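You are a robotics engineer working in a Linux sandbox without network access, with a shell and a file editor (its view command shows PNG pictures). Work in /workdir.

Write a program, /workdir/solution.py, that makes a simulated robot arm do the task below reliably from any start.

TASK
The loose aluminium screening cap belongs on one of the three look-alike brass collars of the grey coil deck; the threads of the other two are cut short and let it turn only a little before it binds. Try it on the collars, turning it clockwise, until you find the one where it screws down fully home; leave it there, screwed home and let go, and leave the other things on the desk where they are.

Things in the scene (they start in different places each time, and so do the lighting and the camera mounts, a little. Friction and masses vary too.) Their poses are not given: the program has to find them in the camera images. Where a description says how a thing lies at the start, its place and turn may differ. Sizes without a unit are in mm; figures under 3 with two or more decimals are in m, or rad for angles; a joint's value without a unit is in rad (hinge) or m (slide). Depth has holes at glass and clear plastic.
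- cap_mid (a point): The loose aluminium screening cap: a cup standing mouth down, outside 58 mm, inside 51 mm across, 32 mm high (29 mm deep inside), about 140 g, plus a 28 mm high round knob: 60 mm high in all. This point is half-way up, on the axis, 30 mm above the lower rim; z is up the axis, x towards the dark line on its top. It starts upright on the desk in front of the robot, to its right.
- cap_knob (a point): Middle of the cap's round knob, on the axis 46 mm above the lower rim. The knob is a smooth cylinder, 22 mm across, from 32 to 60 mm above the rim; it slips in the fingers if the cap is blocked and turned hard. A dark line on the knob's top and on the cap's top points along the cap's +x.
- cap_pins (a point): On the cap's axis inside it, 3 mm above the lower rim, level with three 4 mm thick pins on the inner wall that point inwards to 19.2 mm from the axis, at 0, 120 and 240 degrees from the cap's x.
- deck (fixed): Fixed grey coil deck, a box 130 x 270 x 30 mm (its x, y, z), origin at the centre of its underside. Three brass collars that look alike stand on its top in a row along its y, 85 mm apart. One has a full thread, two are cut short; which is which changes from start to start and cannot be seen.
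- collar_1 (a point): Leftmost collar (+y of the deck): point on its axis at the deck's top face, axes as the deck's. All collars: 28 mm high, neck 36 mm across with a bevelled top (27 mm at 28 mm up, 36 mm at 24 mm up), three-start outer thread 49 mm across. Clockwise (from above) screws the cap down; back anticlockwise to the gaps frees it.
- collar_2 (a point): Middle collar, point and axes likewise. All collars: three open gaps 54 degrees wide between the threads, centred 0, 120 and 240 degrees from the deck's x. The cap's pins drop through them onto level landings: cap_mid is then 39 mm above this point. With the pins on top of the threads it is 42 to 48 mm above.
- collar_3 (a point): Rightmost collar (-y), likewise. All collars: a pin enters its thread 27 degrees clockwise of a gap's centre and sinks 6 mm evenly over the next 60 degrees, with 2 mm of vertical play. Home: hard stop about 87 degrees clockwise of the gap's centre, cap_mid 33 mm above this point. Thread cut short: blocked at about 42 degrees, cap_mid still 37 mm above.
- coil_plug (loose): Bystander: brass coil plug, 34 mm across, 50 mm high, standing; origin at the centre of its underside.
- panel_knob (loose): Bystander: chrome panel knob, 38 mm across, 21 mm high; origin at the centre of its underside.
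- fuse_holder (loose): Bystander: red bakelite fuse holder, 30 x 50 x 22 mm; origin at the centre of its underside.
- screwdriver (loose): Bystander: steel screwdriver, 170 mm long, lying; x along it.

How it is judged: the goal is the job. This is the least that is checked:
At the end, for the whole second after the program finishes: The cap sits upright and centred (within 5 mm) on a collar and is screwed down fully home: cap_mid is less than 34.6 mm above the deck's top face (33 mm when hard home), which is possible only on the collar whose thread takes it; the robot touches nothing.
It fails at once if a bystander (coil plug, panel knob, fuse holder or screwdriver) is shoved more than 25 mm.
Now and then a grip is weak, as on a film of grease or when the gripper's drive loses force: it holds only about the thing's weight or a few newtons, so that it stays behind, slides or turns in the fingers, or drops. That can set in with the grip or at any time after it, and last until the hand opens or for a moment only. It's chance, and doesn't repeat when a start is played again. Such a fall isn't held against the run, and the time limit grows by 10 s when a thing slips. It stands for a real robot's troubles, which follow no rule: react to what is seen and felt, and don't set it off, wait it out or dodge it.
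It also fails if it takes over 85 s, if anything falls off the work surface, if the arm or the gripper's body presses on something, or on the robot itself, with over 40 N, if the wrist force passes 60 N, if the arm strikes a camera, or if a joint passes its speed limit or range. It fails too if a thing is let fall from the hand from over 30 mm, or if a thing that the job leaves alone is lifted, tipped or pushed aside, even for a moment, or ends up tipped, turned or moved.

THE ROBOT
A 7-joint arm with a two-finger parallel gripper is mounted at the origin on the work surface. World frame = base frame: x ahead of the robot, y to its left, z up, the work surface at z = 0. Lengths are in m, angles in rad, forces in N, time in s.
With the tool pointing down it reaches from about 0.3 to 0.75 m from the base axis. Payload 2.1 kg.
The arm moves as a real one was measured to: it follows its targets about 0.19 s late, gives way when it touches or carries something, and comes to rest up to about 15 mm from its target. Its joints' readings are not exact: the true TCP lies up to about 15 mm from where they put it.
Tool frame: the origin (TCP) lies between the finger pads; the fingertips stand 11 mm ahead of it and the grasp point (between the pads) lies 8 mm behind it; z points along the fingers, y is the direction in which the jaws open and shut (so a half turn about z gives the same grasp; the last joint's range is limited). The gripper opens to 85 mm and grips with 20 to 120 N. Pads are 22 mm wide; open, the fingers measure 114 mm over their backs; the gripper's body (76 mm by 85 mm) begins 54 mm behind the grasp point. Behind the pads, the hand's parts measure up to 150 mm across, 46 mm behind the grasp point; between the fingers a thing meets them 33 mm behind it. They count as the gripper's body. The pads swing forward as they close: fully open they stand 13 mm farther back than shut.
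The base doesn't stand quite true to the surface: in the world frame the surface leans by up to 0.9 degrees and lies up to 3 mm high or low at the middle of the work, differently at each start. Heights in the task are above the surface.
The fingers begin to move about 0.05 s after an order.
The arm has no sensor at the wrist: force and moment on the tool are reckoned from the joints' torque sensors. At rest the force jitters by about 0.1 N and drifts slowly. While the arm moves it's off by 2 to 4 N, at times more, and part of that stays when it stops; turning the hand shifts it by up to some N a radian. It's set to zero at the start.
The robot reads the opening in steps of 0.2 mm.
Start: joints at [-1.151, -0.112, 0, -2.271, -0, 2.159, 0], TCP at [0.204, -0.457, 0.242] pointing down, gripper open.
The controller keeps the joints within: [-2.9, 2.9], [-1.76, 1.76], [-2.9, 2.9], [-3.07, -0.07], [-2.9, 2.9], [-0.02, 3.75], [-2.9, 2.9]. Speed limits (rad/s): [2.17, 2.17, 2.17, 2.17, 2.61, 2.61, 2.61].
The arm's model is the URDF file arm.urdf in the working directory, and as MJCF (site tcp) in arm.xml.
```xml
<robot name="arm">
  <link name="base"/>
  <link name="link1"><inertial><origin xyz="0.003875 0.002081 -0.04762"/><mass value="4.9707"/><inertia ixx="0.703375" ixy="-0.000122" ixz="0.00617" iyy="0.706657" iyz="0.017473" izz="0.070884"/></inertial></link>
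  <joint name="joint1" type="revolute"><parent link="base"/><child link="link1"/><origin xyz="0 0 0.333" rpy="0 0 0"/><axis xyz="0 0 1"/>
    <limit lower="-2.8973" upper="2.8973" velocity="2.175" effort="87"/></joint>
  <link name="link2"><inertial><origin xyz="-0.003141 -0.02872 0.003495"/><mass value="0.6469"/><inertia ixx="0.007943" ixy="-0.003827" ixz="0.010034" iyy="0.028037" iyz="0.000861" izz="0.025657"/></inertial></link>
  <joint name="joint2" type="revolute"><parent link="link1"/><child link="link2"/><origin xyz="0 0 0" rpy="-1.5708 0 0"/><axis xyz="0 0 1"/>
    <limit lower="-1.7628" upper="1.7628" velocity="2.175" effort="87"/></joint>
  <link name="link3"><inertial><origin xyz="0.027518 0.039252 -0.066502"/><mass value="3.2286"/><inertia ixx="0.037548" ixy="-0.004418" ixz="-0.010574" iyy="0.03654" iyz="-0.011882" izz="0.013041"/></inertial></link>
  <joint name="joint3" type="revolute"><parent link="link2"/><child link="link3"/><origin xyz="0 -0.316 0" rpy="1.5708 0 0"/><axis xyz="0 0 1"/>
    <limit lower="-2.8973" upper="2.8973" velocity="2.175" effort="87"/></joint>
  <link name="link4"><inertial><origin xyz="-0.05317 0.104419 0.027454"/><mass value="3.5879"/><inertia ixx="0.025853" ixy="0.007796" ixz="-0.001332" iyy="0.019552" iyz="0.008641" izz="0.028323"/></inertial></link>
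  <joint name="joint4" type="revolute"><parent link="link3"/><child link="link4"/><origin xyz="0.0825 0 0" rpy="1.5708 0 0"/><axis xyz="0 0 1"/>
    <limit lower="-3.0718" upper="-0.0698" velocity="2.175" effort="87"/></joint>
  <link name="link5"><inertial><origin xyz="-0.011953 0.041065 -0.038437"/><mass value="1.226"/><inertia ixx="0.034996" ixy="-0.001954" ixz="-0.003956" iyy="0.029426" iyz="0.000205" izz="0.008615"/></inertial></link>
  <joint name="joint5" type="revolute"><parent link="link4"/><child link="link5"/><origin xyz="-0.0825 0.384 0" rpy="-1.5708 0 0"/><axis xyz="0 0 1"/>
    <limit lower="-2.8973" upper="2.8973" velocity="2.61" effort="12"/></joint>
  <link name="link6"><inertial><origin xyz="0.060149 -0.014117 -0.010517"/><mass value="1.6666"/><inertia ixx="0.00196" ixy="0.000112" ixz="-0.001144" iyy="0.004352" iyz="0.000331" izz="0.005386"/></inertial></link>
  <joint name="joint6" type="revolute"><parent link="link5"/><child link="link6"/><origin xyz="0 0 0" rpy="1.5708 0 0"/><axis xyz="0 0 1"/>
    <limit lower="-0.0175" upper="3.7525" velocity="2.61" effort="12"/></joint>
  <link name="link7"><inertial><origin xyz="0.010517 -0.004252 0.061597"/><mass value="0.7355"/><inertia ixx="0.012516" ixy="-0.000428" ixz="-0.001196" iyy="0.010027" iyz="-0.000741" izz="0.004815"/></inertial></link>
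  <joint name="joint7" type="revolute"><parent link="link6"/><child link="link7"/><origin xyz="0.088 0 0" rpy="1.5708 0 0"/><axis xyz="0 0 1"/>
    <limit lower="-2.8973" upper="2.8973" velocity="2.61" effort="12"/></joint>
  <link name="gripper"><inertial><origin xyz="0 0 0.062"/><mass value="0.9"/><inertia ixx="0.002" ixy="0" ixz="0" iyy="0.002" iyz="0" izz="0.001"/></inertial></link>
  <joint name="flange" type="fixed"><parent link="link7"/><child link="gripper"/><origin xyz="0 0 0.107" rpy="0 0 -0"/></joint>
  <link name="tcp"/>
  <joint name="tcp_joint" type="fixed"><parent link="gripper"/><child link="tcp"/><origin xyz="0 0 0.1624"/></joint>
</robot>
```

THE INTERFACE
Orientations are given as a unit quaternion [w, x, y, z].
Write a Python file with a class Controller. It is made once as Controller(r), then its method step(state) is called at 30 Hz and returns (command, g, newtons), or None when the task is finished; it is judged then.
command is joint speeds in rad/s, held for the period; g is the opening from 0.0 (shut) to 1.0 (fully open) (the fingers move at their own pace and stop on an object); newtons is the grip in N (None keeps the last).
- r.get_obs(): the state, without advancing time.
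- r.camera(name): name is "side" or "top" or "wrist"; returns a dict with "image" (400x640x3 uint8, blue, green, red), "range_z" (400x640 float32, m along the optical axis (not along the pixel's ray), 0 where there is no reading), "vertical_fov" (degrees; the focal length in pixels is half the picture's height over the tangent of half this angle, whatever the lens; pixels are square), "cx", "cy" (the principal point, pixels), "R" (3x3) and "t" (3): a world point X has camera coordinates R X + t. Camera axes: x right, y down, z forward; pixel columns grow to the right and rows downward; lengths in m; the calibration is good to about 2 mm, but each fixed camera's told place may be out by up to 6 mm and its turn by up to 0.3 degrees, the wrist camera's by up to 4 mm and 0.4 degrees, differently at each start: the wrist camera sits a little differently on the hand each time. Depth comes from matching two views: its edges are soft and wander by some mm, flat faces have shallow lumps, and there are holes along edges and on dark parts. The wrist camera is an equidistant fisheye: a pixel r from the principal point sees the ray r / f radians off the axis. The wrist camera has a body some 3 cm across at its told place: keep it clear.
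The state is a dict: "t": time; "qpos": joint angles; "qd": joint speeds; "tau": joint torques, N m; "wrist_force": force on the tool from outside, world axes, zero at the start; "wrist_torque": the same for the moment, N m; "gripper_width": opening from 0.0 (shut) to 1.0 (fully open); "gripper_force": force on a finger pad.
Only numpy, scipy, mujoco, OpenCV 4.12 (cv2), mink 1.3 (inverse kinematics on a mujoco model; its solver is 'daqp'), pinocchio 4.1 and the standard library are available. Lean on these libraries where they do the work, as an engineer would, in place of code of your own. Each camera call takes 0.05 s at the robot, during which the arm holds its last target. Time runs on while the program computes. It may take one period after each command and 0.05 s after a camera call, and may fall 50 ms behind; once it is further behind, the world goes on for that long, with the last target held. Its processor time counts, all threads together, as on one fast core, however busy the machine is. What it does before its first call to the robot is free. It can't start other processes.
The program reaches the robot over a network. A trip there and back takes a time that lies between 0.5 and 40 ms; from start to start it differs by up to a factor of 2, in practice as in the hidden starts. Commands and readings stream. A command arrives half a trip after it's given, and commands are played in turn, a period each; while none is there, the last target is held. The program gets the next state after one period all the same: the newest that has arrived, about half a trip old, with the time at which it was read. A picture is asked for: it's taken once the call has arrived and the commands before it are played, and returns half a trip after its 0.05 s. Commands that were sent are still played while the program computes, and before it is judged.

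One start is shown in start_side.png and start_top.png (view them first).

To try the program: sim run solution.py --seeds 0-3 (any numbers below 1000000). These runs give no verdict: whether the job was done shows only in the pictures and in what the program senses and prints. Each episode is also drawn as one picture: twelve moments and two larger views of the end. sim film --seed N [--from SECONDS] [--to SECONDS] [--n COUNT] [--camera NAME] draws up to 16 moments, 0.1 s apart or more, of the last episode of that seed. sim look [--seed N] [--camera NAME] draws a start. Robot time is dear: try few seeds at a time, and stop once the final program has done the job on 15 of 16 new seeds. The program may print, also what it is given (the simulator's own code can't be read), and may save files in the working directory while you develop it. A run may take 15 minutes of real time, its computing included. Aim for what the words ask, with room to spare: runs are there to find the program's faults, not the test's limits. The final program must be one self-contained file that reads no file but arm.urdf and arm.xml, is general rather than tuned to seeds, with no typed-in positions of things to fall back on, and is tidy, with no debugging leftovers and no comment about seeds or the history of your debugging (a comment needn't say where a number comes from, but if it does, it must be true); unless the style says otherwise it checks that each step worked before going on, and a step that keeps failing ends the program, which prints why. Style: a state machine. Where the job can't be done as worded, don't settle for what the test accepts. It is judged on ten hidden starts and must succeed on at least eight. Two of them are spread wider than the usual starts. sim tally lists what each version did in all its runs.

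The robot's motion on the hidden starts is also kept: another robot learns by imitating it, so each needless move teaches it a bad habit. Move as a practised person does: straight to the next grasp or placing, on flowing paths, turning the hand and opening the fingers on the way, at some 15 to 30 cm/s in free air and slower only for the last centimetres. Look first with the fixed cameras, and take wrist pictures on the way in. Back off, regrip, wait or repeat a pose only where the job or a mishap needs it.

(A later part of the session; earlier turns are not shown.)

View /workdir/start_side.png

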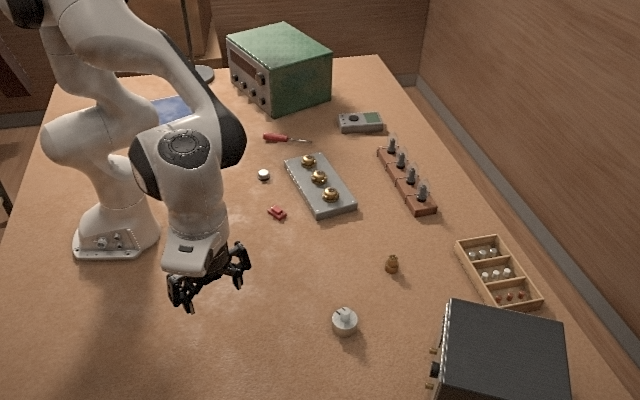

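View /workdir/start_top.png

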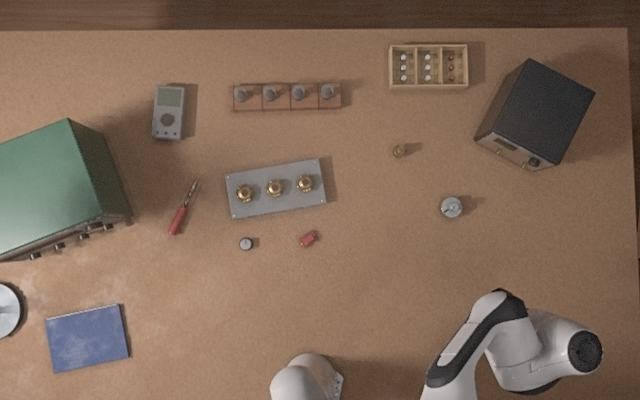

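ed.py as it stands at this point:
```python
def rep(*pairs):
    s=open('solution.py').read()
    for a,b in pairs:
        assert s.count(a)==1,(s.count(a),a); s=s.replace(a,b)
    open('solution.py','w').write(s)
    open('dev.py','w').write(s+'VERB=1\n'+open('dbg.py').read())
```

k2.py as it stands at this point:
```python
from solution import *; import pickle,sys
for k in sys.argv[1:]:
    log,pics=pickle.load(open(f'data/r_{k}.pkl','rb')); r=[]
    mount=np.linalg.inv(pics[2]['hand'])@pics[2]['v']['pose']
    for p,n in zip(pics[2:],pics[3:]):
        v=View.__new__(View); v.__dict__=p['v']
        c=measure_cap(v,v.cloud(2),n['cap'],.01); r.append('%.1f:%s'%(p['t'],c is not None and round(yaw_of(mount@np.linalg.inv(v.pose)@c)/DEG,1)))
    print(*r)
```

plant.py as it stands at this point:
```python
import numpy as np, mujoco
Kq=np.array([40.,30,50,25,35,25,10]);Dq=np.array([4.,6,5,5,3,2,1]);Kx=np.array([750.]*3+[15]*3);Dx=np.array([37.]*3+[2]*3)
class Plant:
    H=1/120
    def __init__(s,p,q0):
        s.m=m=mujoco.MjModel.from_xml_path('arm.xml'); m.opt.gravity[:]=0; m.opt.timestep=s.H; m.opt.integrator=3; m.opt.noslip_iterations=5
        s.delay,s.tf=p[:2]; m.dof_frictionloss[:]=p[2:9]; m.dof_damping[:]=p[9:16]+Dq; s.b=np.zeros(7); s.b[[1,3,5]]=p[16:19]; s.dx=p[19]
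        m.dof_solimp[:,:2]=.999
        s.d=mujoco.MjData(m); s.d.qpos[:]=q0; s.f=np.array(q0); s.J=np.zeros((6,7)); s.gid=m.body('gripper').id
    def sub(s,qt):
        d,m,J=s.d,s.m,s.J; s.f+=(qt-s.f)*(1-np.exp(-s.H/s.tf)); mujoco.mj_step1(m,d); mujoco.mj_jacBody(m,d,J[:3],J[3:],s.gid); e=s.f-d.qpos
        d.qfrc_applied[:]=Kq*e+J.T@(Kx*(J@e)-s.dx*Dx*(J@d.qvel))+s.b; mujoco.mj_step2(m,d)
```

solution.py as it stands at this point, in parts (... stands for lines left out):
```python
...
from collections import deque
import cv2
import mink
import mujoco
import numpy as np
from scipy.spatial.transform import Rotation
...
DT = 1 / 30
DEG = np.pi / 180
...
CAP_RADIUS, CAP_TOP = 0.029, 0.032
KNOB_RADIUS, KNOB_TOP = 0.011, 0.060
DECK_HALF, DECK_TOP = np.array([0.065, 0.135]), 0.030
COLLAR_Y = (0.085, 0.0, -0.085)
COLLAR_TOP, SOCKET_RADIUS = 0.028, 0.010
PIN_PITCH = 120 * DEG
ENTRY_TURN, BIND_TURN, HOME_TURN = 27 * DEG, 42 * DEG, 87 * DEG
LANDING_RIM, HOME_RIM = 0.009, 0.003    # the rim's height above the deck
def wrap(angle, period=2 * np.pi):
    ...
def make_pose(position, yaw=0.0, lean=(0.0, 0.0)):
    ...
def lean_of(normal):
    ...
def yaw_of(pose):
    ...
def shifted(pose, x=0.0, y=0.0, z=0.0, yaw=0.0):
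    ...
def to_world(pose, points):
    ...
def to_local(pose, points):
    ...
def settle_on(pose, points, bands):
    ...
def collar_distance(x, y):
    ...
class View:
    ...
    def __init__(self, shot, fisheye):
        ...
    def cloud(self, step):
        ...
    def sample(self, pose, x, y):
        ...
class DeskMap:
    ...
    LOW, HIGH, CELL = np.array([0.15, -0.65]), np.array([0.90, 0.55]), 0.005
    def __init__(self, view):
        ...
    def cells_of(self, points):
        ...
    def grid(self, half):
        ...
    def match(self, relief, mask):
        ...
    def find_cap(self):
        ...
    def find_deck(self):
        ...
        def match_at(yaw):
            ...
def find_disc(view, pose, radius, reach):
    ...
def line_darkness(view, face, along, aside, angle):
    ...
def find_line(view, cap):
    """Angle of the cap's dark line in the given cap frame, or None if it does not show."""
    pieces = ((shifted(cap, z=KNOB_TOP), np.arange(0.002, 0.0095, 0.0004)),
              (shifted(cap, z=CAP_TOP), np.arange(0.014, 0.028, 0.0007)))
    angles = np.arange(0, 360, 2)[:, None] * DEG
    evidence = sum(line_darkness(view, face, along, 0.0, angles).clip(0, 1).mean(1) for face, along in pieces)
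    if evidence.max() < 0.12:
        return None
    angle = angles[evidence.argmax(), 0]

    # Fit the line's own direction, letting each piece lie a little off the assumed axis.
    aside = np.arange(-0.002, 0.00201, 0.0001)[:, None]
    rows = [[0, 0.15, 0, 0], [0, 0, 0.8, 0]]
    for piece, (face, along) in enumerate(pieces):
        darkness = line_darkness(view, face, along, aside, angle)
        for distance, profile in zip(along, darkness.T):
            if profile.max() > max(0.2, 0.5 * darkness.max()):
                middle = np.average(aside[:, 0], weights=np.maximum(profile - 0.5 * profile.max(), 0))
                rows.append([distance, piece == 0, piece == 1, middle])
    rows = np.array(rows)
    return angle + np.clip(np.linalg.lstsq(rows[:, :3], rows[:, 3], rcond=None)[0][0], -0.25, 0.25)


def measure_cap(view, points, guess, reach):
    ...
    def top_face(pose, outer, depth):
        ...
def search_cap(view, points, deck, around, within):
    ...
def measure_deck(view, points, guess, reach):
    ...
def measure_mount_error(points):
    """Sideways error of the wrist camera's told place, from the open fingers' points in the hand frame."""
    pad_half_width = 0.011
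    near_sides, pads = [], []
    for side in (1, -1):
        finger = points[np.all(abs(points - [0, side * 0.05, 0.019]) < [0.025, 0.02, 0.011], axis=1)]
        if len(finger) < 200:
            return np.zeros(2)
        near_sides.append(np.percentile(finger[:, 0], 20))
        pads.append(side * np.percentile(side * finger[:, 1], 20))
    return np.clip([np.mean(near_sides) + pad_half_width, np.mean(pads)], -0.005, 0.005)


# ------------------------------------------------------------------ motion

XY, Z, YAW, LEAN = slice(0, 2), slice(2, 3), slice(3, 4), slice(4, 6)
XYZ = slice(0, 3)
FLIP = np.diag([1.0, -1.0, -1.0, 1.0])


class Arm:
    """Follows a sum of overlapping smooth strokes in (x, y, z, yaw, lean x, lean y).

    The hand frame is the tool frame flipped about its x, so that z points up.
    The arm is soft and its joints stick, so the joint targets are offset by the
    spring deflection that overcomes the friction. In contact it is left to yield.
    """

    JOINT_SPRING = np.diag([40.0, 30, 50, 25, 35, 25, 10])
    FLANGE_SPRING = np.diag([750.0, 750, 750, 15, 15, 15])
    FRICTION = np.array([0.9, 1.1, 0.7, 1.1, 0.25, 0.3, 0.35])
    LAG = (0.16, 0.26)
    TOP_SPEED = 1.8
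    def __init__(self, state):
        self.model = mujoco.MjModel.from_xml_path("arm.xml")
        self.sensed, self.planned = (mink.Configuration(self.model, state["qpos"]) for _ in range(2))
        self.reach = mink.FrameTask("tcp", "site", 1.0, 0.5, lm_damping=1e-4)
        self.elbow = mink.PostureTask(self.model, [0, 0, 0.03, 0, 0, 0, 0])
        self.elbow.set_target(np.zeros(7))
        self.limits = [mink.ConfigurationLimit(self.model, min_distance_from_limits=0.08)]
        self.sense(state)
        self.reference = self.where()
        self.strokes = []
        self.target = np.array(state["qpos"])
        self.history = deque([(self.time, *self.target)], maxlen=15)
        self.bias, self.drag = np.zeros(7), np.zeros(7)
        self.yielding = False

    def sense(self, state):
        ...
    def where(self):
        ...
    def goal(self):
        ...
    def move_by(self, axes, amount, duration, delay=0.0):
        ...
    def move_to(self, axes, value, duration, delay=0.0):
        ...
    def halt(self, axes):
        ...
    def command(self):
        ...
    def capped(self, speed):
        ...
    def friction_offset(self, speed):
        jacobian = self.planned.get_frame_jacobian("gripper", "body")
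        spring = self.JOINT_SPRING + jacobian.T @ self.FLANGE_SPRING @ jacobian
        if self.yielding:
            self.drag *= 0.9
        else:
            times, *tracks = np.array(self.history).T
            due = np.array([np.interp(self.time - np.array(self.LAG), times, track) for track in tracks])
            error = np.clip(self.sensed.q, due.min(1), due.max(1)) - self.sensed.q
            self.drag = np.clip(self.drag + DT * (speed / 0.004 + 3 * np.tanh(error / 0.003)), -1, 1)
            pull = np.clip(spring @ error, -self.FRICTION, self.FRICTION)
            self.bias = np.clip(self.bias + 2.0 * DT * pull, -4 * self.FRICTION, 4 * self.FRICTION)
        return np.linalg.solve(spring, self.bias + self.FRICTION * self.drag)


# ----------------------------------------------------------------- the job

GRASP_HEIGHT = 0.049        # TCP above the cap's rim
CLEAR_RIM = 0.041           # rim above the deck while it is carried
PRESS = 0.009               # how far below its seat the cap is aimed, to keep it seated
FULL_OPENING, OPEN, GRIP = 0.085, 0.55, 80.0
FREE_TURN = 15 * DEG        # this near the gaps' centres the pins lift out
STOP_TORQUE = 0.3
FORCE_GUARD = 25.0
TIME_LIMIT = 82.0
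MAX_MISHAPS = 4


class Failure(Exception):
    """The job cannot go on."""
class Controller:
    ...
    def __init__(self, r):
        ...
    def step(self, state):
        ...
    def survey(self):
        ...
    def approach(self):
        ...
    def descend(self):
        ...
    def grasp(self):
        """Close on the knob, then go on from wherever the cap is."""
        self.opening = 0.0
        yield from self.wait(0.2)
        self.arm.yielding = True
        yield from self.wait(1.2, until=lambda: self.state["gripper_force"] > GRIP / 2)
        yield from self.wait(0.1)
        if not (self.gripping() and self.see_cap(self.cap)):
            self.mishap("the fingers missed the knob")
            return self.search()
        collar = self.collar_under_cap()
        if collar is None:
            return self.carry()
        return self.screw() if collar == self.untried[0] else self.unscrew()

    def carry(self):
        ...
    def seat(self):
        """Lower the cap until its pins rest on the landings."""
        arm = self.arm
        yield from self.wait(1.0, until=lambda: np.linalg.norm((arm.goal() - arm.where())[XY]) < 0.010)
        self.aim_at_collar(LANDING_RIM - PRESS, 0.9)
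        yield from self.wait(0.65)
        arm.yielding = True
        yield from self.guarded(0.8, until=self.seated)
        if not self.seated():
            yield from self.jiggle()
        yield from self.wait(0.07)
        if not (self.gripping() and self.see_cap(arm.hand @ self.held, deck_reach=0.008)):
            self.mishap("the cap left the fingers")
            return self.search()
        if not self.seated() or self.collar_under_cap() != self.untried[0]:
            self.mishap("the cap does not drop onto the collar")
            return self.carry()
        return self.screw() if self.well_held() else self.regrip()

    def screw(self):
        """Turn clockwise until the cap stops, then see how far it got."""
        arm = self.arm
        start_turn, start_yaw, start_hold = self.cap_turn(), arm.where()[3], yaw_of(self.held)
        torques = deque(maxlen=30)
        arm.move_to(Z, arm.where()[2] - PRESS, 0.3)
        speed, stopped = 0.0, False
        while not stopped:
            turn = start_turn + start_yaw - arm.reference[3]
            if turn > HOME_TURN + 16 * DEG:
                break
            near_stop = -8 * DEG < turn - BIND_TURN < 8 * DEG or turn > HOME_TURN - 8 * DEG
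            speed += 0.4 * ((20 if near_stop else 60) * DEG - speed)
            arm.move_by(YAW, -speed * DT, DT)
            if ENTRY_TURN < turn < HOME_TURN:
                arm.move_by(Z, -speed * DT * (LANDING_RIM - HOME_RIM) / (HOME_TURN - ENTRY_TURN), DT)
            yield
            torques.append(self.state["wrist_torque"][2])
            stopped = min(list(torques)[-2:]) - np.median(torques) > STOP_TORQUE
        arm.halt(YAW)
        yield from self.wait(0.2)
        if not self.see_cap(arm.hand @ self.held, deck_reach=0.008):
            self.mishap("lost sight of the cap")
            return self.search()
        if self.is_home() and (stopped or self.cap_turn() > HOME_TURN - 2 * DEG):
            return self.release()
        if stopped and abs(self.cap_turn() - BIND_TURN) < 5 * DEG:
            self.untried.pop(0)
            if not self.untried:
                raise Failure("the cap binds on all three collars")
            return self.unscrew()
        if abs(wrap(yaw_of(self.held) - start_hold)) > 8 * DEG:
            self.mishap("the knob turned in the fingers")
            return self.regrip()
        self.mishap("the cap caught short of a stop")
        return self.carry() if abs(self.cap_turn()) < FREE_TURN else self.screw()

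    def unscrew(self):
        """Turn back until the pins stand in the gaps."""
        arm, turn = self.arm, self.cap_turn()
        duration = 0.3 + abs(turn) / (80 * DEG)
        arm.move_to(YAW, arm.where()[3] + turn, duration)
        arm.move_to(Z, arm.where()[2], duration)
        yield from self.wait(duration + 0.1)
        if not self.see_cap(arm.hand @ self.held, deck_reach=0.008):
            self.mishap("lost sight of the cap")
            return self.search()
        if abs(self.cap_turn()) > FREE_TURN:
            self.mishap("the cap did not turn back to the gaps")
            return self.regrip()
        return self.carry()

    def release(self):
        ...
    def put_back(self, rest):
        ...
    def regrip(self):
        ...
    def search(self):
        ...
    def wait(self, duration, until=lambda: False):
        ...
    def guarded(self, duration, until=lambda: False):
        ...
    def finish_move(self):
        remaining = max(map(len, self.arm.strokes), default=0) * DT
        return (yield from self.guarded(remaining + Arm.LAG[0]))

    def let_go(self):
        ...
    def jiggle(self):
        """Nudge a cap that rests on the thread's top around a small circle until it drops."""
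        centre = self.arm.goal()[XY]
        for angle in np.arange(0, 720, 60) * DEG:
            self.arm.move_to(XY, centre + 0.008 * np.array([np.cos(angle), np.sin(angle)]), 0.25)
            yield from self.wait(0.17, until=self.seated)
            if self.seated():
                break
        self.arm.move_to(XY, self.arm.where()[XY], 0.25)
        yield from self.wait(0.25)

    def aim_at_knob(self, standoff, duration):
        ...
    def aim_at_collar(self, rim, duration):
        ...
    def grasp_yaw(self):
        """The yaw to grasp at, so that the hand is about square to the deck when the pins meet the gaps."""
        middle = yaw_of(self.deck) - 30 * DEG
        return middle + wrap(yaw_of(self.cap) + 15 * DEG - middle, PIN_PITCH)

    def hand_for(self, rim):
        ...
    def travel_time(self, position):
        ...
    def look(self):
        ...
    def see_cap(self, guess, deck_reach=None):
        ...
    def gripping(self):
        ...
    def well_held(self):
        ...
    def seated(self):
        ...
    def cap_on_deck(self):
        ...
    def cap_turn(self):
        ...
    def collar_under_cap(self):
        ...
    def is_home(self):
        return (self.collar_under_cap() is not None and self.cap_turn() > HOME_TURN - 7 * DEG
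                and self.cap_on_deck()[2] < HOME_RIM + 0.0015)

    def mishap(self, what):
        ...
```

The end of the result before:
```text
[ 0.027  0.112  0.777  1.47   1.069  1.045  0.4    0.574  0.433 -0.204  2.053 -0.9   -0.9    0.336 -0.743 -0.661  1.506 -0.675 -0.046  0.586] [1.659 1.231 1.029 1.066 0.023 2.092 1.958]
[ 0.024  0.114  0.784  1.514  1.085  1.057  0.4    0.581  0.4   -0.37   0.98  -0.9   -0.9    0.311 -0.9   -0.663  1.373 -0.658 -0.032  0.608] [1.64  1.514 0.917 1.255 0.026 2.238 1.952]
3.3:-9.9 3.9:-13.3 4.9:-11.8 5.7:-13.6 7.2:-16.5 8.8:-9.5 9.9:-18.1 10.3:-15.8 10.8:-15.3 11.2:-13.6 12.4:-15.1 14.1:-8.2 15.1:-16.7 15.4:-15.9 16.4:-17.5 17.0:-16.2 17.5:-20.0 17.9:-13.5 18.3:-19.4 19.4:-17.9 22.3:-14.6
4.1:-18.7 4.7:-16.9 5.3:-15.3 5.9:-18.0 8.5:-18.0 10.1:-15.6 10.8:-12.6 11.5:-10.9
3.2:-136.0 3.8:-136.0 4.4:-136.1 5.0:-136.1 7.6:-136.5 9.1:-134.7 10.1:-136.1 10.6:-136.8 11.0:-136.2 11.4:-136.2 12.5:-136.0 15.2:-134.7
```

```bash
cd /workdir; python - <<'E'
from ed import rep
rep(('''    pieces = ((shifted(cap, z=KNOB_TOP), np.arange(0.002, 0.0095, 0.0004)),
''','''    knob_centre, _ = find_disc(view, shifted(cap, z=KNOB_TOP), KNOB_RADIUS - 0.0003, 0.0035)
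    pieces = ((shifted(cap, *knob_centre, KNOB_TOP), np.arange(0.002, 0.0098, 0.0004)),
'''),('[0, 0.15, 0, 0], [0, 0, 0.8, 0]','[0, 1.0, 0, 0], [0, 0, 0.8, 0]'))
E
python k2.py 47211 83512 78917
cat > tune.py <<'E'
from plant import *; from solution import *; import solution,sys
from multiprocessing import Pool
np.set_printoptions(precision=3,suppress=True,linewidth=200)
P0=np.load('data/plant_68057.npy')
class A(Arm):
    FRICTION=np.array([.8,1.5,1.05,1.05,.4,.55,.4])
    def friction_offset(self, speed):
        fs,dl,kd,e0,ki,kp,l0,l1,clip,lead=self.g
        jacobian = self.planned.get_frame_jacobian("gripper", "body")
        spring = self.JOINT_SPRING + jacobian.T @ self.FLANGE_SPRING @ jacobian
        times, *tracks = np.array(self.history).T
        due = np.array([np.interp(self.time - np.array([l0-l1,l0+l1]), times, track) for track in tracks])
        error = np.clip(self.sensed.q, due.min(1), due.max(1)) - self.sensed.q
        self.drag = np.clip(self.drag + DT * (speed / dl + kd * np.tanh(error / e0)), -1, 1)
        pull = np.clip(spring @ error, -clip*self.FRICTION, clip*self.FRICTION)
        self.bias = np.clip(self.bias + ki * DT * pull, -4 * self.FRICTION, 4 * self.FRICTION)
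        return np.linalg.solve(spring, self.bias + kp*pull+fs*self.FRICTION * self.drag)+lead*speed
def episode(g,seed):
    r=np.random.default_rng(seed); p=P0.copy(); p[2:9]*=r.uniform(.75,1.25,7); p[0]+=r.uniform(-.005,.03); p[16:19]*=r.uniform(.5,1.5,3)
    a=A(dict(t=0,qpos=np.array([-.6,.2,0,-2.2,0,2.4,0]))); a.g=g
    a.move_to(slice(0,4),[r.uniform(.38,.6),-.3,.14,r.uniform(-1.5,.5)],1.)
    for i in range(33): a.command()
    q0=a.planned.q.copy(); a=A(dict(t=0,qpos=q0)); a.g=g; pl=Plant(p,q0); U=deque([q0]*int(round(p[0]*120))); t=[0]; E=[]
    def sub(u): U.append(u); pl.sub(U.popleft()); t[0]+=1/120
    def run(T):
        for i in range(round(T/DT)):
            a.sense(dict(t=t[0],qpos=pl.d.qpos.copy())); q=a.target.copy(); v=a.command()
            for k in range(4): sub(q+v*DT*(k+1)/4)
    def pic():
        for k in range(7): sub(a.target.copy())
    def err(): E.append(np.linalg.norm((a.where()-a.goal())[:2])*1e3)
    a.move_by(XYZ,[.02,.01,-.04],.7); run(.6); pic(); a.move_by(Z,-.04,.7); run(.9); err(); run(.4)
    a.move_by(Z,.07,.7); run(.6); pic(); goal=np.array([r.uniform(.5,.69),r.uniform(-.2,.1)]); T=.45+np.linalg.norm(goal-a.reference[:2])/.25; ang=r.uniform(-.3,.3)
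    for c in range(2):
        a.move_to(XY,goal,T); a.move_to(YAW,ang,T); run(.45*T); pic(); run(.4*T); pic(); a.move_by(XY,r.normal(0,.0015,2),.4); run(.25)
        a.move_by(Z,-.041,.9); run(.6); err(); run(.1); err(); run(.1); err(); run(.5)
        if c==0: a.move_by(Z,.041,.55); run(.45); pic(); goal=goal+.085*np.array([-np.sin(ang),np.cos(ang)]); T=.8
    return E
def cost(g): return np.sqrt(np.mean(np.square([episode(g,s) for s in range(8)])))
if __name__=='__main__':
    g=np.array([.85,.004,3,.003,2,.01,.21,.05,1,.001]); print(cost(g))
    mu=np.log([.85,.003,2,.003,2,.5,.19,.04,1,.02]); sd=np.array([.25,.6,.8,.5,.5,.7,.15,.5,.5,.8]); r=np.random.default_rng(0)
    with Pool(4) as pool:
        for it in range(10):
            X=mu+sd*r.normal(size=(40,10)); c=np.array(pool.map(cost,np.exp(X))); b=X[c.argsort()[:8]]; sd=.5*sd+.5*np.sqrt(((b-mu)**2).mean(0)); mu=b.mean(0); print(np.sort(c)[[0,7]],np.exp(mu)*[1,1e3,1,1e3,1,1,1,1,1,1],flush=True)
E
OMP_NUM_THREADS=1 timeout 1500 python tune.py
```

```text
3.3:-10.9 3.9:-13.7 4.9:-12.0 5.7:-14.4 7.2:-13.7 8.8:-7.9 9.9:-13.5 10.3:-10.9 10.8:-15.4 11.2:-13.0 12.4:-12.9 14.1:-11.5 15.1:-13.5 15.4:-13.5 16.4:-15.4 17.0:-13.0 17.5:-12.4 17.9:-12.8 18.3:-18.3 19.4:-13.2 22.3:-13.4
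4.1:-15.9 4.7:-14.3 5.3:-16.8 5.9:-17.9 8.5:-17.6 10.1:-15.0 10.8:-12.2 11.5:-10.7
3.2:-136.2 3.8:-136.3 4.4:-136.2 5.0:-136.6 7.6:-136.9 9.1:-134.7 10.1:-136.4 10.6:-137.2 11.0:-136.6 11.4:-136.6 12.5:-136.4 15.2:-135.0
2.299452812318654
[1.448 1.676] [0.82  2.604 2.226 2.48  1.843 0.668 0.177 0.03  0.794 0.015]
[1.442 1.541] [0.92  3.476 1.962 2.506 1.371 0.851 0.165 0.03  0.768 0.015]
[1.311 1.449] [0.902 4.433 1.011 2.738 1.284 0.909 0.156 0.025 0.789 0.017]
[1.361 1.451] [1.02  4.621 1.809 2.852 1.283 0.754 0.151 0.021 0.813 0.015]
[1.24  1.406] [1.041 3.694 0.969 2.643 0.913 0.991 0.145 0.022 0.643 0.016]
[1.236 1.351] [1.057 4.135 0.877 2.287 0.795 0.873 0.135 0.022 0.512 0.016]
[1.064 1.291] [1.129 4.305 0.824 2.114 0.629 0.929 0.132 0.022 0.522 0.017]
[1.208 1.309] [1.177 2.838 0.853 2.108 0.441 1.063 0.136 0.025 0.476 0.018]
[1.135 1.268] [1.2   2.159 0.728 2.346 0.55  1.291 0.132 0.028 0.438 0.017]
[1.097 1.208] [1.236 2.4   0.971 2.447 0.508 1.129 0.122 0.031 0.497 0.017]
```

```bash
cd /workdir; python - <<'E'
from ed import rep
s=open('solution.py').read(); a=s.index('        if self.yielding:\n'); b=s.index('\n\n# ----------------------------------------------------------------- the job')
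rep((s[a:b],'''        if self.yielding:
            self.drag *= 0.9
            self.pull *= 0.8
        else:
            times, *tracks = np.array(self.history).T
            due = np.array([np.interp(self.time - np.array(self.LAG), times, track) for track in tracks])
            error = np.clip(self.sensed.q, due.min(1), due.max(1)) - self.sensed.q
            self.drag = np.clip(self.drag + DT * (speed / 0.0035 + np.tanh(error / 0.0025)), -1, 1)
            self.pull += 0.6 * (np.clip(spring @ error, -self.FRICTION / 2, self.FRICTION / 2) - self.pull)
            self.bias = np.clip(self.bias + 0.7 * DT * self.pull, -3 * self.FRICTION, 3 * self.FRICTION)
        return np.linalg.solve(spring, self.bias + self.pull + self.FRICTION * self.drag)
'''),
('[0.9, 1.1, 0.7, 1.1, 0.25, 0.3, 0.35]','[0.85, 1.6, 1.1, 1.15, 0.35, 0.6, 0.4]'),
('LAG = (0.16, 0.26)','LAG = (0.13, 0.19)'),('Arm.LAG[0]','Arm.LAG[1]'),
('''        self.bias, self.drag = np.zeros(7), np.zeros(7)
''','''        self.drag = np.zeros(7)     # share of each joint's friction that is made up for
        self.pull = np.zeros(7)     # torque against the tracking error
        self.bias = np.zeros(7)     # its integral
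'''),
('''        self.aim_at_collar(LANDING_RIM - PRESS, 0.9)
        yield from self.wait(0.65)
        arm.yielding = True
        yield from self.guarded(0.8, until=self.seated)
''','''        self.aim_at_collar(LANDING_RIM - PRESS, 0.9)
        yield from self.guarded(0.9, until=self.seated)
        arm.yielding = True
        yield from self.guarded(0.3, until=self.seated)
'''),
('''        for angle in np.arange(0, 720, 60) * DEG:
''','''        x, y = centre - self.arm.where()[XY]
        for angle in np.arctan2(y, x) + np.arange(-30, 690, 60) * DEG:
'''),
('around a small circle until it drops','towards the centre, then round it, until it drops'),
('abs(self.cap_turn() - BIND_TURN) < 5 * DEG','abs(self.cap_turn() - BIND_TURN) < 12 * DEG'),
('''            return self.unscrew()
        if abs(wrap''','''            return self.unscrew(BIND_TURN + WIND_UP)
        if abs(wrap'''),
('else self.unscrew()','else self.unscrew(self.cap_turn())'),
('def unscrew(self):','def unscrew(self, turn):'),
('arm, turn = self.arm, self.cap_turn()','arm = self.arm'),
('FREE_TURN = 15 * DEG','FREE_TURN = 18 * DEG'),
('STOP_TORQUE = 0.3\n','WIND_UP = 3 * DEG           # twist of the fingers against a stop\nSTOP_TORQUE = 0.3\n'),
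('yaw_of(self.cap) + 15 * DEG','yaw_of(self.cap) + 5 * DEG'),
('self.cap_turn() > HOME_TURN - 7 * DEG','self.cap_turn() > HOME_TURN - 9 * DEG'),
)
E
sim run dev.py --seeds 1-4
```

```text
seed 1: ran (28.69 s, 0.16 s of it while the program computed)
  peaks (forces smoothed over 0.04 s; joint_speed as a share of its limit): {'wrist_N': 16.88, 'joint_speed': 0.55}
  printed:
    0.00 approach
    1.40 descend
       2.52 see True held [   3.1   -1.4  -87.5 -113.9    0.2    0.3] rel [-224.2 -391.   -18.6] turn 101.8 deck [522.8 167.4  26.3  12.    0.2   0.7] 0.63 0.64 0.49
    3.48 grasp
       3.84 see True held [   1.7    0.1  -46.1 -126.3   -0.2   -0.4] rel [-221.3 -392.   -18.4] turn 103.2 deck [522.8 167.4  26.3  12.    0.2   0.7] 0.33 0.34 0.64
    3.84 carry
       4.46 see True held [   2.3   -0.2  -45.8 -126.2   -0.5   -1.4] rel [-221.  -394.    15.5] turn -17.1 deck [522.8 167.4  26.3  12.    0.2   0.7] 0.41 0.41 0.59
       5.38 see True held [   1.9    0.   -46.  -126.4   -0.3   -0.7] rel [-161.3 -306.3   43.3] turn -12.2 deck [522.8 167.4  26.3  12.    0.2   0.7] 0.45 0.44 0.62
       6.22 see True held [   2.     0.6  -45.9 -125.3   -0.1   -1.4] rel [ -35.4 -117.4   30.3] turn -3.7 deck [525.9 154.   34.3  12.   -1.   -0.5] 0.77 0.32 0.00 0.39 0.39 0.55
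    6.22 seat
       7.54 see True held [   1.4    0.4  -46.3 -126.4   -0.2    0.3] rel [ -0.1 -84.3   8.6] turn 3.7 deck [530.3 155.1  34.5  14.5  -0.9  -0.6] 0.81 0.89 0.00 0.23 0.24 0.64
    7.54 screw
       9.09 see True held [   2.5   -0.1  -46.  -124.    -0.3   -1.6] rel [  0.8 -85.5   7.8] turn 44.4 deck [530.2 155.4  34.4  14.5  -0.9  -0.5] 0.86 0.89 0.00 0.29 0.29 0.36
    9.09 unscrew
       10.12 see True held [   2.     0.2  -46.1 -126.5   -0.5   -0.7] rel [  0.7 -83.9   8.9] turn 6.1 deck [530.4 155.1  34.6  14.5  -0.9  -0.5] 0.77 0.89 0.01 0.27 0.27 0.64
    10.12 carry
       10.60 see True held [   2.1    0.4  -46.  -126.2   -0.1   -1.1] rel [  0.5 -84.4  20. ] turn 2.6 deck [530.4 155.1  34.6  14.5  -0.9  -0.5] 0.33 0.34 0.62
       11.02 see True held [   1.6    0.3  -46.2 -126.2   -0.3   -0.6] rel [  1.  -73.1  45.2] turn 1.3 deck [531.7 154.   35.   14.4  -1.   -0.6] 0.84 0.90 0.22 0.33 0.33 0.67
       11.37 see True held [   2.1    0.4  -46.  -126.2   -0.5   -1.3] rel [ -2.4 -28.2  40.9] turn 0.5 deck [533.2 155.5  36.   14.5  -0.8  -0.7] 0.86 0.23 0.89 0.28 0.28 0.62
    11.37 seat
       12.55 see True held [   2.1    0.1  -46.1 -126.7   -0.4   -0.8] rel [ 1.8 -0.4  8.9] turn 0.6 deck [533.3 156.9  36.   14.5  -0.7  -0.7] 0.87 0.00 0.91 0.30 0.30 0.62
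    12.55 screw
       14.17 see True held [   2.    -0.   -46.1 -124.     0.    -0.7] rel [ 1.1 -0.9  7.5] turn 44.9 deck [533.1 157.4  36.1  14.5  -0.7  -0.6] 0.87 0.00 0.12 0.28 0.28 0.40
    14.17 unscrew
       15.18 see True held [   2.3    0.2  -45.9 -126.1   -0.3   -1.5] rel [2.3 0.1 9.2] turn 5.6 deck [533.5 157.1  36.2  14.6  -0.7  -0.7] 0.87 0.00 0.90 0.28 0.28 0.63
    15.18 carry
       15.68 see True held [   1.8    0.2  -46.1 -126.6   -0.1   -0.7] rel [ 0.8 -0.4 18.5] turn 3.3 deck [533.5 157.1  36.2  14.6  -0.7  -0.7] 0.34 0.34 0.64
       16.09 see True held [   1.7    0.1  -46.1 -125.9   -0.4   -0.8] rel [ 3.1 10.2 46. ] turn 1.3 deck [534.5 156.2  36.6  14.5  -0.7  -0.7] 0.88 0.17 0.90 0.34 0.34 0.64
       16.48 see True held [  -7.3    1.3  -46.1 -103.1   -0.5   -2.1] rel [-12.4  60.4  41.3] turn -22.8 deck [536.1 157.8  37.6  14.5  -0.6  -0.8] 0.17 0.89 0.92 0.31 0.31 0.30
    16.48 seat
       20.36 see False held [  -7.3    1.3  -46.1 -103.1   -0.5   -2.1] rel [-12.6  59.8  41.5] turn -22.7 deck [536.2 158.5  37.3  14.6  -0.6  -0.7] 0.00 0.89 0.88 0.00
    20.4 s: the cap left the fingers.
    20.36 search
    21.61 descend
       22.26 see True held [  -1.3    0.7 -104.1 -122.7   -0.2   -0.3] rel [-0.1 86.2  8.9] turn 14.8 deck [537.8 156.4  38.4  14.4  -0.8  -0.8] 0.55 0.55 0.37
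    23.22 grasp
       23.58 see True held [   0.1    0.2  -47.  -126.    -0.2    0.1] rel [-0.2 87.4  8.7] turn 15.3 deck [537.8 156.4  38.4  14.4  -0.8  -0.8] 0.26 0.26 0.66
    23.58 screw
       26.10 see True held [  -0.1   -0.1  -46.9 -123.    -0.4    0.3] rel [-1.  87.6  3.1] turn 87.7 deck [537.8 156.4  37.7  14.4  -0.6  -0.6] 0.31 0.07 0.00 0.32 0.31 0.39
    26.10 release
       27.25 see True held [  -0.6   -0.3 -110.3 -120.3   -0.5    0.3] rel [-0.3 84.8  3.2] turn 84.3 deck [537.4 158.   38.1  14.4  -0.7  -0.7] 0.15 0.90 0.06 0.48 0.48 0.35
    The cap is screwed home on collar 1: turned 84 degrees, rim 3.2 mm above the deck.
    27.25 None
    log 30461
seed 2: ran (17.18 s, 0.07 s of it while the program computed)
  peaks (forces smoothed over 0.04 s; joint_speed as a share of its limit): {'wrist_N': 13.56, 'joint_speed': 0.48}
  printed:
    0.00 approach
    2.10 descend
       2.76 see True held [  4.   -3.6 -99.3  -1.1  -0.4  -0.5] rel [ 125.6 -254.8  -24.1] turn 38.4 deck [542.4  32.1  31.3 -12.    0.7  -0.1] 0.65 0.65 0.31
    3.71 grasp
       4.08 see True held [ -2.3   0.2 -47.   -9.4  -0.1   0.2] rel [ 126.5 -253.6  -24.2] turn 41.4 deck [542.4  32.1  31.3 -12.    0.7  -0.1] 0.42 0.43 0.42
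    4.08 carry
       4.69 see True held [ -2.2   0.5 -46.9  -9.6   0.1  -0. ] rel [ 130.5 -253.8   11.2] turn 41.6 deck [542.4  32.1  31.3 -12.    0.7  -0.1] 0.38 0.38 0.40
       5.31 see True held [ -2.    0.4 -46.9  -7.    0.   -0. ] rel [ 104.5 -203.2   34. ] turn 30.2 deck [539.6  17.6  30.7 -12.   -0.6  -0.8] 0.25 0.19 0.63 0.38 0.38 0.44
       5.87 see True held [ -1.6   0.5 -46.9  -5.2   0.1  -0. ] rel [  33.5 -125.9   34.5] turn 10.2 deck [539.1  21.3  33.  -10.1  -0.4  -1. ] 0.78 0.82 0.92 0.40 0.39 0.45
    5.87 seat
       7.12 see True held [ -1.5   1.  -46.8  -6.9   0.6   0.3] rel [  1.1 -84.9   8.9] turn 1.6 deck [541.   23.1  33.8 -10.1  -0.2  -1.1] 0.81 0.86 0.01 0.28 0.27 0.47
    7.12 screw
       8.67 see True held [ -2.1   0.5 -46.8  -8.5   0.2   0.4] rel [  0.4 -84.9   7.6] turn 48.0 deck [541.3  23.2  33.9 -10.1  -0.2  -1.2] 0.91 0.92 0.03 0.28 0.29 0.38
    8.67 unscrew
       9.68 see True held [ -2.1   0.6 -47.   -7.1  -0.1   1. ] rel [  0.8 -85.3   8.9] turn 5.3 deck [541.   23.3  33.9 -10.1  -0.2  -1.1] 0.89 0.90 0.01 0.28 0.29 0.45
    9.68 carry
       10.18 see True held [ -1.4   0.6 -46.8  -6.7   0.1  -0.1] rel [  0.5 -85.1  18.8] turn 2.0 deck [541.   23.3  33.9 -10.1  -0.2  -1.1] 0.31 0.31 0.45
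       10.59 see True held [ -1.9   0.3 -47.   -6.9  -0.4   0.6] rel [  0.1 -76.2  45.6] turn 1.2 deck [541.8  22.4  34.2 -10.1  -0.3  -1.1] 0.90 0.88 0.19 0.35 0.35 0.47
       10.94 see True held [ -1.2   0.  -47.   -7.8   0.1   0.5] rel [ -2.3 -30.5  41.6] turn 1.1 deck [543.4  23.2  34.9 -10.3  -0.2  -1.2] 0.90 0.27 0.93 0.27 0.27 0.47
    10.94 seat
       11.96 see True held [ -1.8   0.7 -46.8  -5.7   0.4   0.5] rel [0.7 0.  8.9] turn -1.8 deck [544.   23.8  34.9 -10.2  -0.1  -1.2] 0.87 0.00 0.92 0.28 0.28 0.47
    11.96 screw
       14.68 see True held [ -2.    0.1 -46.9  -4.4  -0.1   0.1] rel [ 0.2 -0.1  3.1] turn 88.3 deck [544.   23.7  35.  -10.2  -0.2  -1.4] 0.93 0.16 0.00 0.31 0.30 0.44
    14.68 release
       15.83 see True held [  -1.3   -1.5 -110.6   -2.8   -0.4   -0.3] rel [0.5 0.6 3.2] turn 85.7 deck [544.9  21.5  35.2 -10.3  -0.4  -1.4] 0.88 0.15 0.87 0.50 0.51 0.37
    The cap is screwed home on collar 2: turned 86 degrees, rim 3.2 mm above the deck.
    15.83 None
    log 85917
seed 3: ran (11.98 s, 0.07 s of it while the program computed)
  peaks (forces smoothed over 0.04 s; joint_speed as a share of its limit): {'wrist_N': 10.34, 'joint_speed': 0.4}
  printed:
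    0.00 approach
    1.52 descend
       2.23 see True held [   2.9    1.   -99.2 -130.2   -0.2   -0.5] rel [-271.8 -175.2  -26.3] turn 68.2 deck [692.1 -62.5  30.9   2.   -0.   -0.7] 0.82 0.82 0.50
    3.18 grasp
       3.55 see True held [  -2.4    0.1  -45.8 -124.    -0.1   -0.1] rel [-270.5 -174.1  -26. ] turn 68.5 deck [692.1 -62.5  30.9   2.   -0.   -0.7] 0.46 0.45 0.43
    3.55 carry
       4.20 see True held [  -2.1    0.3  -45.8 -123.8   -0.2   -0.5] rel [-267.3 -175.2   14.9] turn 68.2 deck [692.1 -62.5  30.9   2.   -0.   -0.7] 0.42 0.42 0.44
       4.99 see True held [  -2.     0.3  -45.7 -123.5   -0.2   -0.6] rel [-201.4 -151.2   41.8] turn 49.4 deck [693.9 -59.8  34.4   2.   -1.2  -1.5] 0.60 0.75 0.51 0.44 0.44 0.49
       5.67 see True held [  -1.9    0.5  -45.9 -124.1   -0.1   -0.4] rel [-55.3 -87.9  40.6] turn 14.6 deck [696.3 -64.9  36.2   3.7  -1.4  -1.7] 0.82 0.88 0.29 0.37 0.38 0.35
    5.67 seat
       6.86 see True held [  -1.7    0.4  -45.8 -124.6   -0.1   -0.4] rel [  1.  -84.7   9.1] turn 0.3 deck [696.3 -65.6  36.1   3.7  -1.3  -1.8] 0.81 0.91 0.01 0.38 0.38 0.47
    6.86 screw
       9.48 see True held [  -1.9   -0.7  -45.8 -123.4   -0.1   -0.2] rel [ -0.5 -85.8   3.1] turn 87.7 deck [696.4 -65.6  36.2   3.7  -1.3  -1.5] 0.00 0.94 0.16 0.37 0.38 0.54
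    9.48 release
       10.63 see True held [  -3.1   -4.8 -108.7 -121.1   -0.1   -0.4] rel [ -0.6 -84.9   3.3] turn 84.5 deck [696.4 -68.   35.9   3.7  -1.4  -1.5] 0.00 0.94 0.15 0.63 0.64 0.48
    The cap is screwed home on collar 3: turned 84 degrees, rim 3.3 mm above the deck.
    10.63 None
    log 73219
seed 4: ran (21.98 s, 0.1 s of it while the program computed)
  peaks (forces smoothed over 0.04 s; joint_speed as a share of its limit): {'wrist_N': 10.65, 'joint_speed': 0.48}
  printed:
    0.00 approach
    1.52 descend
       2.20 see True held [  6.5  -0.9 -98.8 123.5  -0.6  -0.4] rel [ -87.8 -411.3  -20.7] turn 27.9 deck [607.8 142.5  24.7 -12.   -0.1   0.5] 0.76 0.76 0.44
    3.16 grasp
       3.52 see True held [ -2.3   0.6 -46.9 115.8   0.4  -0.6] rel [ -86.3 -410.2  -20.6] turn 28.3 deck [607.8 142.5  24.7 -12.   -0.1   0.5] 0.47 0.48 0.46
    3.52 carry
       4.14 see True held [ -2.2   0.5 -46.9 116.8   0.   -0.7] rel [ -84.3 -410.8   14.1] turn 27.1 deck [607.8 142.5  24.7 -12.   -0.1   0.5] 0.48 0.48 0.47
       4.99 see True held [ -2.7   0.6 -47.1 115.7   0.2   0.1] rel [ -67.6 -316.9   32.2] turn 21.0 deck [609.7 136.5  28.7 -12.   -1.5  -0.2] 0.00 0.35 0.65 0.47 0.47 0.47
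       5.78 see True held [ -2.1  -0.1 -47.1 116.8   0.   -0.1] rel [ -25.6 -132.9   36.9] turn 5.0 deck [614.8 135.8  32.9 -10.3  -1.2  -0.7] 0.71 0.86 0.57 0.35 0.35 0.46
    5.78 seat
       6.99 see True held [ -2.1   0.4 -47.  115.2   0.3  -0.3] rel [  1.4 -85.2   9.1] turn 1.5 deck [616.  135.7  33.3 -10.3  -1.1  -0.7] 0.77 0.88 0.01 0.33 0.33 0.45
    6.99 screw
       8.54 see True held [ -2.2   0.4 -46.9 117.9   0.4  -0.6] rel [  1.1 -85.2   7.8] turn 43.0 deck [616.2 136.   33.2 -10.3  -1.2  -0.6] 0.84 0.91 0.02 0.35 0.35 0.47
    8.54 unscrew
       9.57 see True held [ -2.2   0.3 -47.1 115.2   0.   -0.1] rel [  1.2 -85.1   9.1] turn 4.8 deck [616.  135.7  33.3 -10.2  -1.2  -0.7] 0.78 0.89 0.01 0.31 0.31 0.45
    9.57 carry
       10.05 see True held [ -1.7   0.3 -47.  115.9   0.2  -0.9] rel [  2.  -85.9  18.2] turn -0.1 deck [616.  135.7  33.3 -10.2  -1.2  -0.7] 0.31 0.31 0.40
       10.47 see True held [ -1.9   0.4 -46.9 114.1  -0.   -0.8] rel [  2.6 -76.9  44.9] turn 1.8 deck [617.  134.5  33.5 -10.4  -1.2  -0.8] 0.77 0.89 0.23 0.34 0.35 0.45
       10.85 see True held [ -1.8   0.2 -47.1 116.    0.1  -0.2] rel [ -3.5 -25.5  41.3] turn -0.9 deck [618.9 134.6  34.6 -10.4  -1.1  -0.9] 0.84 0.26 0.93 0.32 0.31 0.43
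    10.85 seat
       11.90 see True held [ -2.    0.2 -47.1 115.9   0.3  -0.2] rel [1.4 0.  9. ] turn 0.2 deck [619.1 135.5  34.6 -10.3  -1.1  -0.9] 0.85 0.00 0.87 0.28 0.29 0.44
    11.90 screw
       13.45 see True held [ -2.1   0.1 -46.9 117.    0.2  -0.6] rel [ 0.7 -0.2  7.7] turn 44.5 deck [619.3 135.9  34.7 -10.3  -1.1  -0.9] 0.90 0.03 0.00 0.36 0.36 0.45
    13.45 unscrew
       14.47 see True held [ -1.6   0.3 -46.8 116.3   0.2  -1.1] rel [ 1.5 -0.   9.4] turn 4.1 deck [619.1 135.4  34.7 -10.3  -1.1  -0.9] 0.86 0.01 0.87 0.29 0.29 0.43
    14.47 carry
       14.96 see True held [ -1.8   0.2 -47.  117.4   0.1  -0.5] rel [ 1.5 -0.4 18.3] turn -1.1 deck [619.1 135.4  34.7 -10.3  -1.1  -0.9] 0.31 0.31 0.43
       15.38 see True held [ -2.1   0.4 -47.  113.9   0.1  -0.7] rel [ 2.   9.7 45.1] turn 2.7 deck [620.2 134.4  35.  -10.4  -1.1  -0.9] 0.85 0.22 0.87 0.34 0.34 0.44
       15.76 see True held [ -2.    0.2 -47.1 115.6   0.2  -0.2] rel [-4.2 59.6 41.6] turn 0.0 deck [621.8 134.6  35.9 -10.3  -1.   -1. ] 0.23 0.93 0.86 0.31 0.31 0.44
    15.76 seat
       16.77 see True held [ -1.4  -0.2 -46.9 116.8   0.3  -0.7] rel [ 1.9 85.   9.2] turn -1.4 deck [622.  135.2  35.9 -10.5  -1.   -0.9] 0.01 0.88 0.83 0.26 0.26 0.46
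    16.77 screw
       19.43 see True held [ -1.9  -0.2 -46.8 117.4  -0.2  -1.1] rel [-0.1 85.   3.4] turn 88.2 deck [622.  135.2  36.1 -10.5  -1.   -0.9] 0.14 0.00 0.00 0.36 0.36 0.53
    19.43 release
       20.58 see True held [  -1.7   -1.  -110.6  118.6   -0.1   -0.5] rel [ 0.3 85.6  3.4] turn 86.2 deck [623.1 133.9  36.3 -10.5  -1.1  -0.8] 0.12 0.74 0.00 0.61 0.61 0.45
    The cap is screwed home on collar 1: turned 86 degrees, rim 3.4 mm above the deck.
    20.58 None
    log 76860
seed 1 drawn, picture: /workdir/pics/film_16_1.png
seed 2 drawn, picture: /workdir/pics/film_16_2.png
seed 3 drawn, picture: /workdir/pics/film_16_3.png
seed 4 drawn, picture: /workdir/pics/film_16_4.png
4 run
```

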